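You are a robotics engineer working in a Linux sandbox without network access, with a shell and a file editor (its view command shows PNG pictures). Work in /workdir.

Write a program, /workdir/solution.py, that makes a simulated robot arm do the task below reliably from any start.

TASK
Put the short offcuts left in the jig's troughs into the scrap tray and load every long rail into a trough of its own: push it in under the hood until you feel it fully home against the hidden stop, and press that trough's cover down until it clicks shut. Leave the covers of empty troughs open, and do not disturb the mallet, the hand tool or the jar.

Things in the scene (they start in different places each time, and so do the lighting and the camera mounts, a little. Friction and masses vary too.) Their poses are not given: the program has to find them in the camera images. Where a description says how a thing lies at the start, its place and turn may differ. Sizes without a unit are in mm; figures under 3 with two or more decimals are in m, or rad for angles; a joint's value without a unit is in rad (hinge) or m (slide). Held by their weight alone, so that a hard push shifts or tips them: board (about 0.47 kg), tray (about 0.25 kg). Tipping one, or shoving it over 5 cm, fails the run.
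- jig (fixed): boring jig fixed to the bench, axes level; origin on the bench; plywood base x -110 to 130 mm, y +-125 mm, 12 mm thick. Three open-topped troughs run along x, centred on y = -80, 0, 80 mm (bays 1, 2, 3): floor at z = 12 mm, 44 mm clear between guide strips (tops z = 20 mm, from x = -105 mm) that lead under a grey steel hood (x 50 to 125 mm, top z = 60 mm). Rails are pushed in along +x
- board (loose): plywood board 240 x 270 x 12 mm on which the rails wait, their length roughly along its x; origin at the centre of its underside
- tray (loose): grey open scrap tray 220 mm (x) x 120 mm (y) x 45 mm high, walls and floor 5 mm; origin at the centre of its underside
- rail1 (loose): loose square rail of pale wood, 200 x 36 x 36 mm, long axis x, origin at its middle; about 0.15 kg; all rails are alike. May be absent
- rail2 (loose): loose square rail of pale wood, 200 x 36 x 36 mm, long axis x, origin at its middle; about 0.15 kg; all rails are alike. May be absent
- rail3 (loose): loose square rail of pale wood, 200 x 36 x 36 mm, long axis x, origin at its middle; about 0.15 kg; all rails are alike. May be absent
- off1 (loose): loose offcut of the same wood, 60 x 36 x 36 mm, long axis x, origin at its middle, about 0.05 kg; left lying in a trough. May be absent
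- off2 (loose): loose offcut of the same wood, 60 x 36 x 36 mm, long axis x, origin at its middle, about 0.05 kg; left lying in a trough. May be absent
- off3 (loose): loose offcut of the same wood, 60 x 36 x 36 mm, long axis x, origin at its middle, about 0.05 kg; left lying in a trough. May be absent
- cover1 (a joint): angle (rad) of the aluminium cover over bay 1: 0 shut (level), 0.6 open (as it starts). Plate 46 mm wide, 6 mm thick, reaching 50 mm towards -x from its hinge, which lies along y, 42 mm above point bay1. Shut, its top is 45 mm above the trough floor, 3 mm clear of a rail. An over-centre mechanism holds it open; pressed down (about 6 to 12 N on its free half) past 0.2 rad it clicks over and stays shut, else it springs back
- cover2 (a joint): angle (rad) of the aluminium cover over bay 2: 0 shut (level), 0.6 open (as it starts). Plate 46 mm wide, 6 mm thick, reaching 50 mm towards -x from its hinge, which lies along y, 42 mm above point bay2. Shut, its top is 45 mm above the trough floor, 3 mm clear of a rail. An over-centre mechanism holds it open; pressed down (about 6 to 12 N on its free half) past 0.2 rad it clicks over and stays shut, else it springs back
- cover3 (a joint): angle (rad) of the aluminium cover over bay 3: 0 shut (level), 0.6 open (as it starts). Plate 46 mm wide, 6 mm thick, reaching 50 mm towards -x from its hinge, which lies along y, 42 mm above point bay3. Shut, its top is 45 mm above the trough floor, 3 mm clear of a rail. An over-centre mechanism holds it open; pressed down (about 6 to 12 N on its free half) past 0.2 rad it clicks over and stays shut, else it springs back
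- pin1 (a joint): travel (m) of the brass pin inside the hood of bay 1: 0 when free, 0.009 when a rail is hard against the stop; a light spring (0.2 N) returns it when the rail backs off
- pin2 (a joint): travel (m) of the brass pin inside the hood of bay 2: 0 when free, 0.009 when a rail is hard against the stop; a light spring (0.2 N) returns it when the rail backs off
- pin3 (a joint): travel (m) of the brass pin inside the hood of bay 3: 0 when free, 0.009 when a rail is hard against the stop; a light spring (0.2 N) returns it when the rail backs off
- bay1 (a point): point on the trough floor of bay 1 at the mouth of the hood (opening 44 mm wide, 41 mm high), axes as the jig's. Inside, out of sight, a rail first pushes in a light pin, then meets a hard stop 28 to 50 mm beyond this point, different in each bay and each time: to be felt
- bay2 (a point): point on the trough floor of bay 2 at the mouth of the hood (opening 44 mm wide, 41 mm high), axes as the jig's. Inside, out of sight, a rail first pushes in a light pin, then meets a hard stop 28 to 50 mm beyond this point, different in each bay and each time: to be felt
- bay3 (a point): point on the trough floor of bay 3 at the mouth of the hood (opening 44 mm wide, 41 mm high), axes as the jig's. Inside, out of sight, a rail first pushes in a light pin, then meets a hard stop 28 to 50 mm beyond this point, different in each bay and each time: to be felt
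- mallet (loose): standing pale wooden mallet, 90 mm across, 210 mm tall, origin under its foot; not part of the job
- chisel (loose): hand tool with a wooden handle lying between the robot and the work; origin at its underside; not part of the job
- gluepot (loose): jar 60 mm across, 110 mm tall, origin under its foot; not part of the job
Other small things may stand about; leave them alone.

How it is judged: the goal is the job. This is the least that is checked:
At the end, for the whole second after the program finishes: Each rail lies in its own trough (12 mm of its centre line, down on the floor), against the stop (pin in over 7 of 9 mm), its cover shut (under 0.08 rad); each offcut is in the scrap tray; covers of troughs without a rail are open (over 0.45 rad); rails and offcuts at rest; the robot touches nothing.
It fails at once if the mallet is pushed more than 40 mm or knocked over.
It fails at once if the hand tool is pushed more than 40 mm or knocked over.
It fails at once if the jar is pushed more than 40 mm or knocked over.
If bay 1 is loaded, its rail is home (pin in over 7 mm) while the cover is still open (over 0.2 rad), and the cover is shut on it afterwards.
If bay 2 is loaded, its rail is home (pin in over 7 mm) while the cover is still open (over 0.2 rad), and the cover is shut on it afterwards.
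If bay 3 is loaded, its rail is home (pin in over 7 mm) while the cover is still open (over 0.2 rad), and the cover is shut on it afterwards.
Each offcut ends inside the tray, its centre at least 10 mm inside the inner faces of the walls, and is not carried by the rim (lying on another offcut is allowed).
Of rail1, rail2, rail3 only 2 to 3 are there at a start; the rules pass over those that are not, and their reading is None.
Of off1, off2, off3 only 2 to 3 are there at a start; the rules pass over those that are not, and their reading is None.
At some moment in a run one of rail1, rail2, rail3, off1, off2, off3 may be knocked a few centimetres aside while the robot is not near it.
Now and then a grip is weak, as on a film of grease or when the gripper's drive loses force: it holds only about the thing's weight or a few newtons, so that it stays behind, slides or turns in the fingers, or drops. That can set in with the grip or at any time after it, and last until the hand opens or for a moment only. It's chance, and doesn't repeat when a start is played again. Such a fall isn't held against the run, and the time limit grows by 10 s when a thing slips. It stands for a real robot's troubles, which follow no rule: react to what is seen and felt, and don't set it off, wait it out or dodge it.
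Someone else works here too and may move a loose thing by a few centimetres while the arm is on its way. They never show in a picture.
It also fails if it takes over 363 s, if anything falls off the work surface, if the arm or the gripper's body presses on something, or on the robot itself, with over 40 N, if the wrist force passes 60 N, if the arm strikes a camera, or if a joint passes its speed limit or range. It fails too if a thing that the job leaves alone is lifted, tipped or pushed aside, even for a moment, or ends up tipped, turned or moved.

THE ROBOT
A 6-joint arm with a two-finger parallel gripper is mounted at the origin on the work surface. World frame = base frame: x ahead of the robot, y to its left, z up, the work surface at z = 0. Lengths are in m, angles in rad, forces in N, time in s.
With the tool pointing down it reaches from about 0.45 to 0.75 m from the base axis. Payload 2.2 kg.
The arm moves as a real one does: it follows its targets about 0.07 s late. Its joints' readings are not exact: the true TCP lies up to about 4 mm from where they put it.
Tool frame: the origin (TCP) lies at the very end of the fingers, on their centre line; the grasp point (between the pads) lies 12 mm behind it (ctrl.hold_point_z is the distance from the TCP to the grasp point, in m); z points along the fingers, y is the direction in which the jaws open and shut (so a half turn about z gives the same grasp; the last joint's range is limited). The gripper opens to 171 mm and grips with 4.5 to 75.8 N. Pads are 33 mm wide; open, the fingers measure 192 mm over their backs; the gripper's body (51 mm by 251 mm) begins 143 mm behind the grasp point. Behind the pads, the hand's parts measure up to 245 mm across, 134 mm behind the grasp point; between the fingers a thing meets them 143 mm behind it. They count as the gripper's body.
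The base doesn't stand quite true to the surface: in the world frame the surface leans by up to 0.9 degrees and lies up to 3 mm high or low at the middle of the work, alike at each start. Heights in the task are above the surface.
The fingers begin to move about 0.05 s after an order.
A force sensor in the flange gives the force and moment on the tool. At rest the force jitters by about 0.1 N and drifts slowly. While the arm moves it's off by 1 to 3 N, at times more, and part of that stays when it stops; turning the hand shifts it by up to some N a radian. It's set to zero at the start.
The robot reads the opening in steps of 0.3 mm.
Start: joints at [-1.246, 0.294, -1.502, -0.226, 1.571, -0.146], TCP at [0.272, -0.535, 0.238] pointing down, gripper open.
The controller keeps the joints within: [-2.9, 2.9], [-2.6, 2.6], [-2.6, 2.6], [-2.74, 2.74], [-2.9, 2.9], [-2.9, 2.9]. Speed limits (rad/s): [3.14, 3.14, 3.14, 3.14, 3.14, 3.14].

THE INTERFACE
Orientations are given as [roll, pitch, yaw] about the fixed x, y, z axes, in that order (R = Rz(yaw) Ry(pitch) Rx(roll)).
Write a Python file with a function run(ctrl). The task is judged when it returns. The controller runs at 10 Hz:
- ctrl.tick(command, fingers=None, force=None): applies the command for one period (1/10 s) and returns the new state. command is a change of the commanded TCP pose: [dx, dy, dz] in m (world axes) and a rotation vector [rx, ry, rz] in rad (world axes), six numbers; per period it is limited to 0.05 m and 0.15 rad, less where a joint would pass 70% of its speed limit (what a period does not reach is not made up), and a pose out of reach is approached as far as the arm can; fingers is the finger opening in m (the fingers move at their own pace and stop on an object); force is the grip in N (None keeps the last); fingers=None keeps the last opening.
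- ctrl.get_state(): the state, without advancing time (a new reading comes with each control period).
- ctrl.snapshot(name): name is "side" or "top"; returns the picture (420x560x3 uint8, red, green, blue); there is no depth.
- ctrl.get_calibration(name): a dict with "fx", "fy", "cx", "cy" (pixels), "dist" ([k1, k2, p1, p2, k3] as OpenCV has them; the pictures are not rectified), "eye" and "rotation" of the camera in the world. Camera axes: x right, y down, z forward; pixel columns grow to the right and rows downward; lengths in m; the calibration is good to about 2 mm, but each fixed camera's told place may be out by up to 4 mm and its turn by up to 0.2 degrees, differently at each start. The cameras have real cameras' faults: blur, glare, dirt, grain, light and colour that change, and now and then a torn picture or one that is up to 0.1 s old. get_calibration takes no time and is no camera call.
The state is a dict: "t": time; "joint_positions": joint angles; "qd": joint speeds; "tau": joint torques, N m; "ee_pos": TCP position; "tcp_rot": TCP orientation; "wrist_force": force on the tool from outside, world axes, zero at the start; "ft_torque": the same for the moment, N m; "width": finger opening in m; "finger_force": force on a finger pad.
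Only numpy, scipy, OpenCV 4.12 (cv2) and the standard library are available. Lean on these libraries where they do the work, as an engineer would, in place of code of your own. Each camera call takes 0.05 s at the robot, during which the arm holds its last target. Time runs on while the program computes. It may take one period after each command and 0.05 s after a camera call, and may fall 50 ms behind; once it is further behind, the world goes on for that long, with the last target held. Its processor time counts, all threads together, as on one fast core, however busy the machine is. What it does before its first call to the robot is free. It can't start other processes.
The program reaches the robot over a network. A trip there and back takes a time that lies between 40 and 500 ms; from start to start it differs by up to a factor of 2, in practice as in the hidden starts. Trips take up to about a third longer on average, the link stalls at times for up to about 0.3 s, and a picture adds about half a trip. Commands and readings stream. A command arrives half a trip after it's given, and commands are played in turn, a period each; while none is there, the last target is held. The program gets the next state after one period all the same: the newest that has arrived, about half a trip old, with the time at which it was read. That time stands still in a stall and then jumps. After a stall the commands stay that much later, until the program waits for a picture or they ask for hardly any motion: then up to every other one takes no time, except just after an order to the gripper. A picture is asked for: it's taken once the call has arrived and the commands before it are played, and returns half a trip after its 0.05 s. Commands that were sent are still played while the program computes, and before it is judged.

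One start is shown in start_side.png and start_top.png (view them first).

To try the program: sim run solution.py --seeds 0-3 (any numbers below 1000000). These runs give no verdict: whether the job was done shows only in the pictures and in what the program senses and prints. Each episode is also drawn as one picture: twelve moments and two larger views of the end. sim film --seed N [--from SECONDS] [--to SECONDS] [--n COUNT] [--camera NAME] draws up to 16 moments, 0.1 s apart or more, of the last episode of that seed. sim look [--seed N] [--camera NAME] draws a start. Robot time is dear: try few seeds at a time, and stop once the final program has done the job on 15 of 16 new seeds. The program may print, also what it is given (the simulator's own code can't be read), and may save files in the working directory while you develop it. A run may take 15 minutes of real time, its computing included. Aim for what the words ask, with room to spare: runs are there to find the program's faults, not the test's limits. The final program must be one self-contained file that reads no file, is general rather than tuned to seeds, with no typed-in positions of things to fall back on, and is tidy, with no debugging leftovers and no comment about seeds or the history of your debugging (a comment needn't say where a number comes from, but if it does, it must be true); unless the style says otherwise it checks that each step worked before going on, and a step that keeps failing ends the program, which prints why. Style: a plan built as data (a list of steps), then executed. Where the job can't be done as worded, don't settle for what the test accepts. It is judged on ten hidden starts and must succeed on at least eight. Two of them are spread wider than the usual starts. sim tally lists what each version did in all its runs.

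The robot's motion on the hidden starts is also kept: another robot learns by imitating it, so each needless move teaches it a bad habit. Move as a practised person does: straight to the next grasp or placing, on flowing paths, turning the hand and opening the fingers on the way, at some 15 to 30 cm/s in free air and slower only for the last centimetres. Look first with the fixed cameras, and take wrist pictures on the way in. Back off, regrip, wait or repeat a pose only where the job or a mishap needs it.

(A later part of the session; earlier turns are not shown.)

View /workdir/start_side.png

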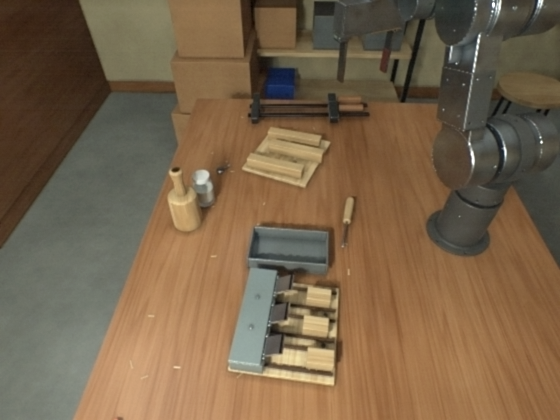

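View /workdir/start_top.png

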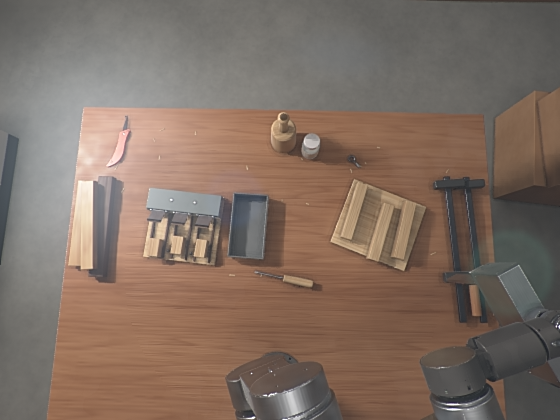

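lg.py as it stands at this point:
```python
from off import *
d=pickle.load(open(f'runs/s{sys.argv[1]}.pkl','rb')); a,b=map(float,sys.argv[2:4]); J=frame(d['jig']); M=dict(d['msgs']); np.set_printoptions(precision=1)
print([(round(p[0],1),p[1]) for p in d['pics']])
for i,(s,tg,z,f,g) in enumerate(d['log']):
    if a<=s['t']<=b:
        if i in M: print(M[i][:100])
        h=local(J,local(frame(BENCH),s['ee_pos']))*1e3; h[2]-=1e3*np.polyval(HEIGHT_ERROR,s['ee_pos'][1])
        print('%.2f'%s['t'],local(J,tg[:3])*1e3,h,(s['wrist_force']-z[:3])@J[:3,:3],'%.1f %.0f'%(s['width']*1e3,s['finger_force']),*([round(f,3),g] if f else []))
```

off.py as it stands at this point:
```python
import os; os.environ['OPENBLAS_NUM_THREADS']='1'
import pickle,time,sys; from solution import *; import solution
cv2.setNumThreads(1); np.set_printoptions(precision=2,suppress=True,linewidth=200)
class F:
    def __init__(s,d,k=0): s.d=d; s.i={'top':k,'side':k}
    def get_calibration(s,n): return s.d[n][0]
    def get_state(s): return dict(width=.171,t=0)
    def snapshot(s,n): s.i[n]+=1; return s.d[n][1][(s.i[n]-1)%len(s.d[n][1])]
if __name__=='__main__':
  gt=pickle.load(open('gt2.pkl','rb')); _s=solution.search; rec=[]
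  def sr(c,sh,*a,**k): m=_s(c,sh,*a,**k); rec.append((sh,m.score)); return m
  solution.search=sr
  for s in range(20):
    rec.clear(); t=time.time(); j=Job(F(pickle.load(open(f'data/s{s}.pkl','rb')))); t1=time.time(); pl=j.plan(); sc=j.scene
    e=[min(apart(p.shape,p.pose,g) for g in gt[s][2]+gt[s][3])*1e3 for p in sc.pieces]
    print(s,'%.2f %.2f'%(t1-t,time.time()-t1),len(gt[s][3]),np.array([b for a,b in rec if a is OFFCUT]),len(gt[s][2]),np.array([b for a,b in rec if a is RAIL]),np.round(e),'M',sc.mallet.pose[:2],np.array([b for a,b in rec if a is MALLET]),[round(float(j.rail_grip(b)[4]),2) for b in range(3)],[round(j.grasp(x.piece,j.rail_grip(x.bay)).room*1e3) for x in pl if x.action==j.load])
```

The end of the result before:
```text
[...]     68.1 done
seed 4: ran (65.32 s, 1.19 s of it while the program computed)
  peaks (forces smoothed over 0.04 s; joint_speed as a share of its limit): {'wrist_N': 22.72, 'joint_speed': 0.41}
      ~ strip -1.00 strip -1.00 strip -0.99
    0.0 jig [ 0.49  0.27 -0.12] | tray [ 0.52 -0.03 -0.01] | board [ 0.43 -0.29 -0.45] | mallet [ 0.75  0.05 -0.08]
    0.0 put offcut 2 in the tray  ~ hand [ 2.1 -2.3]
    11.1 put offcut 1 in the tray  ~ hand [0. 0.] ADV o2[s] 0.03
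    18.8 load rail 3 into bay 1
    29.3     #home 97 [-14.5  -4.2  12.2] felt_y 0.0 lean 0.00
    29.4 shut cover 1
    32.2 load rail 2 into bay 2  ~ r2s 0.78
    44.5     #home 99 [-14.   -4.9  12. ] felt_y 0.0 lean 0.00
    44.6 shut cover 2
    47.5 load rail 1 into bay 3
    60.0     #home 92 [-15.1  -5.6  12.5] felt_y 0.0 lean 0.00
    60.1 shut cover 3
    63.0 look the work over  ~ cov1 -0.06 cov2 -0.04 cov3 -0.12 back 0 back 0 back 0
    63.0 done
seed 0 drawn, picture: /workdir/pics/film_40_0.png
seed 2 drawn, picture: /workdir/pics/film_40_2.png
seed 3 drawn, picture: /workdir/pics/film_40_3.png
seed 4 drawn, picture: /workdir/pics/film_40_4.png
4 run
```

```bash
cd /workdir; python3 lg.py 3 21.3 23.6 | tail -n+2;python3 lg.py 3 26.3 32.5 | tail -n+2; python3 lg.py 2 6.3 8 | tail -n+2; cat > pv.py <<'E'
from off import *
def tile(d,k,size=380,w=110,at=None,things=None):
    t,n,im,h,wd,th=d['pics'][k]; c=Camera(n,d['cal'][n]); c.frame=d['frames'][n=='side']; S=4
    I=cv2.resize(cv2.remap(im,*c.rectify,cv2.INTER_CUBIC)[...,::-1],None,fx=S,fy=S,interpolation=cv2.INTER_CUBIC)
    for nm,p,_ in (things or th or d['pics'][4][5])[4:]:
        sh=RAIL if nm[0]=='r' else OFFCUT
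        for u in (c.project(transform(frame(p),sh.edges(local(frame(p),c.eye))[0]))+.5)*S-.5: cv2.circle(I,np.round(u).astype(int),1,(255,0,0),-1)
    I=cv2.resize(cv2.getRectSubPix(I,(w*S,w*S),tuple(c.project(h[:3] if at is None else np.array(at[:3]))*S)),(size,size),interpolation=cv2.INTER_AREA)
    cv2.putText(I,'%.1f %s'%(t,n),(4,14),0,.5,(0,255,0)); return I
def sheet(T,n=5):
    T+=[0*T[0]]*(-len(T)%n); cv2.imwrite('z.png',np.vstack([np.hstack(T[i:i+n]) for i in range(0,len(T),n)]))
def L(s): return pickle.load(open(f'runs/s{s}.pkl','rb'))
if __name__=='__main__':
    d=L(sys.argv[1]); a,b=map(float,sys.argv[2:4]); sheet([tile(d,k,w=170) for k,p in enumerate(d['pics']) if a<=p[0]<=b])
E
python3 - <<'E'
from pv import *
T=[]
for s in (2,4): d=L(s); T+=[tile(d,k,at=d['jig'],w=100+40*k) for k in(0,1)]
d=L(3); T+=[tile(d,k) for k,p in enumerate(d['pics']) if 19<p[0]<36]
d=L(4); T+=[tile(d,k,w=170,at=d['jig']) for k,p in enumerate(d['pics']) if 28<p[0]<30 or 59<p[0]][:4]
d=L(0); T+=[tile(d,k,w=170,at=d['jig']) for k,p in enumerate(d['pics']) if 28<p[0]<30 or 45<p[0]<58]
sheet(T)
E
```

View /workdir/z.png

```text
21.38 [-68.6 409.1 118.6] [-66.7 409.3 128.5] [-0.  -0.9  1.7] 71.9 0
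21.46 [-68.6 409.1 104.5] [-66.5 409.6 122.4] [0.  0.4 2.3] 71.9 0
21.56 [-68.6 409.1  85. ] [-67.  409.5 108.4] [-1.1  0.1  1.7] 71.9 0
21.66 [-68.6 409.1  68.1] [-67.  409.6  89.8] [-0.2 -0.4  1.9] 71.9 0
21.76 [-68.6 409.1  56.9] [-69.1 409.1  70.1] [1.2 0.2 0.2] 71.9 0
21.88 [-68.6 409.1  47.9] [-69.3 409.   54.7] [0.7 0.2 0.1] 71.9 0
21.98 [-68.6 409.1  38.9] [-68.2 409.4  46.8] [ 0.2 -0.1  0.4] 71.9 0
22.06 [-68.6 409.1  30.8] [-67.9 409.6  40.5] [0.7 0.1 0.1] 71.9 0
22.18 [-68.6 409.1  28. ] [-68.7 409.2  30.2] [ 0.4 -0.5 -0.1] 71.9 0 0.018 10.0
22.27 [-68.6 409.1  28. ] [-69.4 409.   27.2] [ 0.2  0.1 -0.1] 71.6 0
22.38 [-68.6 409.1  28. ] [-68.1 409.4  28.5] [-0.1  0.2  0.9] 61.1 0
22.48 [-68.6 409.1  28. ] [-68.  409.4  29. ] [-0.2 -0.1  0.7] 50.0 0
22.57 [-68.6 409.1  28. ] [-68.  409.4  29.1] [ 0.  -0.4  0.4] 37.3 0
22.68 [-68.6 409.1  28. ] [-68.1 409.4  29. ] [ 0.2 -0.6  0.4] 36.0 10
22.78 [-68.6 409.1  28. ] [-68.1 409.4  29. ] [ 0.7 -0.4  0.6] 36.0 10 0.018 30.0
22.87 [-68.6 409.1  31.3] [-68.1 409.4  29. ] [ 0.7 -0.  -0. ] 36.0 30
22.97 [-68.6 409.1  41.2] [-69.5 408.9  30.2] [ 1.1 -0.1 -1.3] 36.0 30
23.07 [-68.6 409.1  57.7] [-71.6 408.2  37.8] [ 0.1  1.2 -3.5] 36.0 30
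23.15 [-68.6 409.1  80.7] [-71.2 408.   49.1] [ 1.2 -1.1 -2.7] 36.0 30
23.26 [-68.8 408.2 107.8] [-71.1 408.   71.7] [ 0.3  0.1 -2.4] 36.0 30
23.35 [-70.  402.5 134.3] [-70.7 407.9  96. ] [ 1.3 -1.1 -1.9] 36.0 30
23.48 [-72.8 389.4 157.7] [-70.8 403.  133.5] [ 1.   2.3 -1.3] 36.0 30
23.56 [-77.4 368.7 174.3] [-72.5 394.3 151.9] [ 1.6  1.6 -0.8] 36.0 30
26.34 [-115.9   80.5   44.8] [-124.8   81.    48.1] [-0.2 -2.  -0.7] 36.0 10
26.43 [-107.    80.5   41.1] [-116.    80.9   44.9] [ 0.2 -1.   0.2] 36.0 10
26.54 [-102.3   80.5   38.4] [-106.    80.6   41.4] [ 0.1 -0.5  2.1] 36.0 10
26.62 [-101.2   80.5   36.2] [-102.1   80.5   39. ] [-0.1 -1.3  1.5] 36.0 10
26.73 [-100.5   80.5   33.9] [-98.9  80.4  38.4] [-4.2  0.3 15.1] 36.0 10
26.83 [-100.    80.5   32. ] [-95.8  80.1  38.1] [-3.8  2.2 21.3] 36.0 10
26.93 [-100.    80.5   32. ] [-94.9  80.1  36.5] [-2.5  1.8 20.4] 36.0 10
27.02 [-100.    80.5   32. ] [-94.8  80.1  36.1] [-2.3  1.6 19.7] 36.0 10
27.13 [-100.    80.5   32. ] [-94.8  80.1  36.1] [-2.7  1.5 20.4] 36.0 10
27.23 [-100.    80.5   32. ] [-94.8  80.1  36.1] [-2.6  1.5 20.5] 36.0 10
  the rail came down on a guide strip: feeling for the trough
27.33 [-100.    80.5   32. ] [-94.8  80.1  36.1] [-2.5  1.6 20.3] 36.0 10
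27.44 [-100.    81.6   32. ] [-94.8  80.1  36.1] [-2.5  1.2 20. ] 36.0 10
27.53 [-100.    82.8   32. ] [-94.8  80.2  36.2] [-2.1 -0.8 17.8] 36.0 10
27.64 [-100.   84.   32.] [-94.8  80.3  36.2] [-0.7 -3.1 14.6] 36.0 10
27.73 [-100.    85.2   32. ] [-94.9  80.5  36.3] [ 0.5 -5.3 13. ] 36.0 10
27.81 [-100.    86.5   32. ] [-95.   81.   36.3] [-0.3 -6.3 12.8] 36.0 10
27.93 [-100.    87.5   32. ] [-95.2  82.4  36.2] [-0.3 -5.8 13.4] 36.0 10
28.02 [-100.    86.7   32. ] [-95.3  83.   36.2] [ 0.6 -7.  10.5] 36.0 10
28.13 [-100.    85.5   32. ] [-95.3  83.   36.2] [ 0.7 -6.  10.8] 36.0 10
28.23 [-100.    84.3   32. ] [-95.3  82.8  36.1] [-0.4 -4.2 12.8] 36.0 10
28.34 [-100.    83.1   32. ] [-95.2  82.7  36.1] [-2.3 -1.2 16.4] 36.0 10
28.43 [-100.    81.9   32. ] [-95.2  82.3  36. ] [-2.3  0.  16.1] 36.0 10
28.53 [-100.    80.7   32. ] [-95.2  82.   36. ] [-3.2  1.5 16.8] 36.0 10
28.63 [-100.    79.5   32. ] [-95.2  81.6  35.9] [-4.3  3.1 18.1] 36.0 10
28.73 [-100.    78.3   32. ] [-95.3  80.7  35.7] [-0.4  2.2 11.7] 36.0 10
28.82 [-100.    77.1   32. ] [-95.3  80.1  35.6] [-2.1  4.  14.6] 36.0 10
28.93 [-100.    75.9   32. ] [-95.2  78.8  35.5] [-0.6  3.1 12.3] 36.0 10
29.02 [-100.    74.7   32. ] [-95.2  77.7  35.5] [ 0.1  3.2 12.2] 36.0 10
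29.13 [-100.    73.5   32. ] [-95.2  76.4  35.5] [-0.6  3.3 12.2] 36.0 10
29.23 [-100.    72.3   32. ] [-95.2  75.4  35.5] [-2.   4.3 14.4] 36.0 10
29.34 [-100.    71.5   32. ] [-95.   75.2  35.5] [-3.8  6.6 18.3] 36.0 10
29.43 [-100.    72.2   32. ] [-94.8  75.2  35.4] [-4.1  8.1 19.5] 36.0 10
29.54 [-100.    73.4   32. ] [-94.8  75.2  35.4] [-3.7  6.9 18.2] 36.0 10
29.63 [-100.    74.7   32. ] [-94.9  75.3  35.5] [-1.5  4.7 14.6] 36.0 10
29.73 [-100.    75.9   32. ] [-94.9  75.4  35.5] [ 0.6  2.  11.4] 36.0 10
29.83 [-100.    77.1   32. ] [-95.   75.5  35.5] [ 1.5 -0.1  9.7] 36.0 10
29.91 [-100.    78.3   32. ] [-95.2  75.5  35.6] [ 2.  -1.6 10.3] 36.0 10
30.03 [-100.    79.6   32. ] [-95.4  75.9  35.6] [ 1.3 -3.  10.6] 36.0 10
30.13 [-100.    80.8   32. ] [-95.7  76.5  35.6] [ 0.7 -4.6 10.2] 36.0 10
30.23 [-100.   82.   32.] [-95.7  77.4  35.6] [ 0.1 -4.8 10.5] 36.0 10
30.33 [-100.    83.2   32. ] [-95.8  78.6  35.6] [-0.  -5.4  9.9] 36.0 10
30.44 [-100.    84.5   32. ] [-95.8  79.9  35.6] [ 0.6 -5.4 10.3] 36.0 10
30.54 [-100.    85.7   32. ] [-95.8  81.1  35.6] [ 0.2 -5.5  9.8] 36.0 10
30.62 [-100.    86.9   32. ] [-95.8  82.1  35.6] [-0.1 -5.3 10.1] 36.0 10
30.73 [-100.    88.1   32. ] [-95.9  82.8  35.6] [ 1.8 -6.7  8.2] 36.0 10
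30.83 [-100.    89.4   32. ] [-96.   83.4  35.6] [ 1.1 -7.2  8.7] 36.0 10
30.89 [-100.    90.6   32. ] [-96.1  83.8  35.6] [ 1.4 -7.9  8.5] 36.0 10
31.04 [-100.    91.8   32. ] [-96.3  84.4  35.8] [  3.2 -10.8   5. ] 36.3 10
31.13 [-100.    92.5   32. ] [-96.4  84.6  35.9] [  3.3 -12.2   4.9] 36.3 10
31.23 [-100.    90.8   32. ] [-96.5  84.8  36. ] [  2.9 -12.8   4.9] 36.3 10
31.32 [-100.    88.6   32. ] [-96.5  84.8  35.9] [  2.5 -11.3   5.9] 36.3 10
31.43 [-100.    86.5   32. ] [-96.5  84.6  35.8] [ 0.3 -6.9  9.6] 36.3 10
31.54 [-100.    84.3   32. ] [-96.3  84.4  35.6] [-2.3 -2.5 13.3] 36.3 10
31.63 [-100.    82.1   32. ] [-96.   84.2  35.6] [-1.9  0.4 13.9] 36.3 10
31.74 [-100.    80.4   32. ] [-95.4  83.5  35.5] [-1.1  2.6 14.6] 36.3 10 0.052 10.0
31.82 [-100.    80.4   32. ] [-95.2  82.5  35.5] [-0.7  2.9 13.1] 36.3 10
31.93 [-100.    80.4   32. ] [-98.9  80.6  33.2] [-1.7 -1.5 -1.4] 42.2 0
32.02 [-100.    80.4   32. ] [-98.4  80.3  33.5] [ 0.3 -1.4  1.8] 50.4 0
32.12 [-100.    80.4   30. ] [-98.9  80.6  33.1] [-0.2 -1.1  1.5] 51.7 0
32.23 [-100.    80.4   28. ] [-99.1  80.6  31.9] [-0.3 -1.3  1.5] 52.0 0
32.34 [-100.    80.4   28. ] [-99.9  80.7  28.8] [-0.3 -1.6  1.2] 52.0 0
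32.43 [-100.    80.4   28. ] [-100.6   81.    27.8] [-0.7 -1.2  1. ] 52.0 0
6.30 [-66.3 -78.6 127.1] [-66.1 -78.5 131.1] [ 0.5 -0.6 -0. ] 71.9 0
6.39 [-66.3 -78.6 118.5] [-64.6 -78.  130.4] [ 0.2 -0.3  0.4] 71.9 0
6.51 [-66.3 -78.6 104.2] [-64.2 -77.7 122.5] [ 0.1 -1.2  1.7] 71.9 0
6.60 [-66.3 -78.6  84.5] [-64.4 -77.6 110.1] [-0.5 -1.7  0.7] 71.9 0
6.67 [-66.3 -78.6  67.4] [-64.1 -77.2  96.8] [-0.   0.1  0.6] 71.9 0
6.80 [-66.3 -78.6  56.1] [-66.2 -78.3  71.4] [ 1.7  1.1 -0.5] 71.9 0
6.89 [-66.3 -78.6  47. ] [-67.  -78.8  58.4] [ 0.2 -0.4  0.4] 71.9 0
7.00 [-66.3 -78.6  38. ] [-65.9 -78.2  49. ] [ 0.9 -0.1  0.6] 71.9 0
7.11 [-66.3 -78.6  29.9] [-65.  -77.7  41.1] [0.7 0.4 1.8] 71.9 0
7.20 [-66.3 -78.6  27. ] [-65.2 -77.9  33.1] [-0.1 -0.2  0.6] 71.9 0 0.018 10.0
7.60 [-66.3 -78.6  27. ] [-65.6 -78.2  28.2] [-0.  -0.5  0.5] 42.5 0
7.69 [-66.3 -78.6  27. ] [-64.9 -80.9  28. ] [-1.6 -6.7  4. ] 36.0 10
7.79 [-66.3 -78.6  27. ] [-64.9 -80.9  28. ] [-0.6 -5.7  2.8] 36.0 10
7.90 [-66.3 -78.6  27. ] [-64.9 -80.9  28. ] [-0.8 -5.8  2.2] 36.0 10
```

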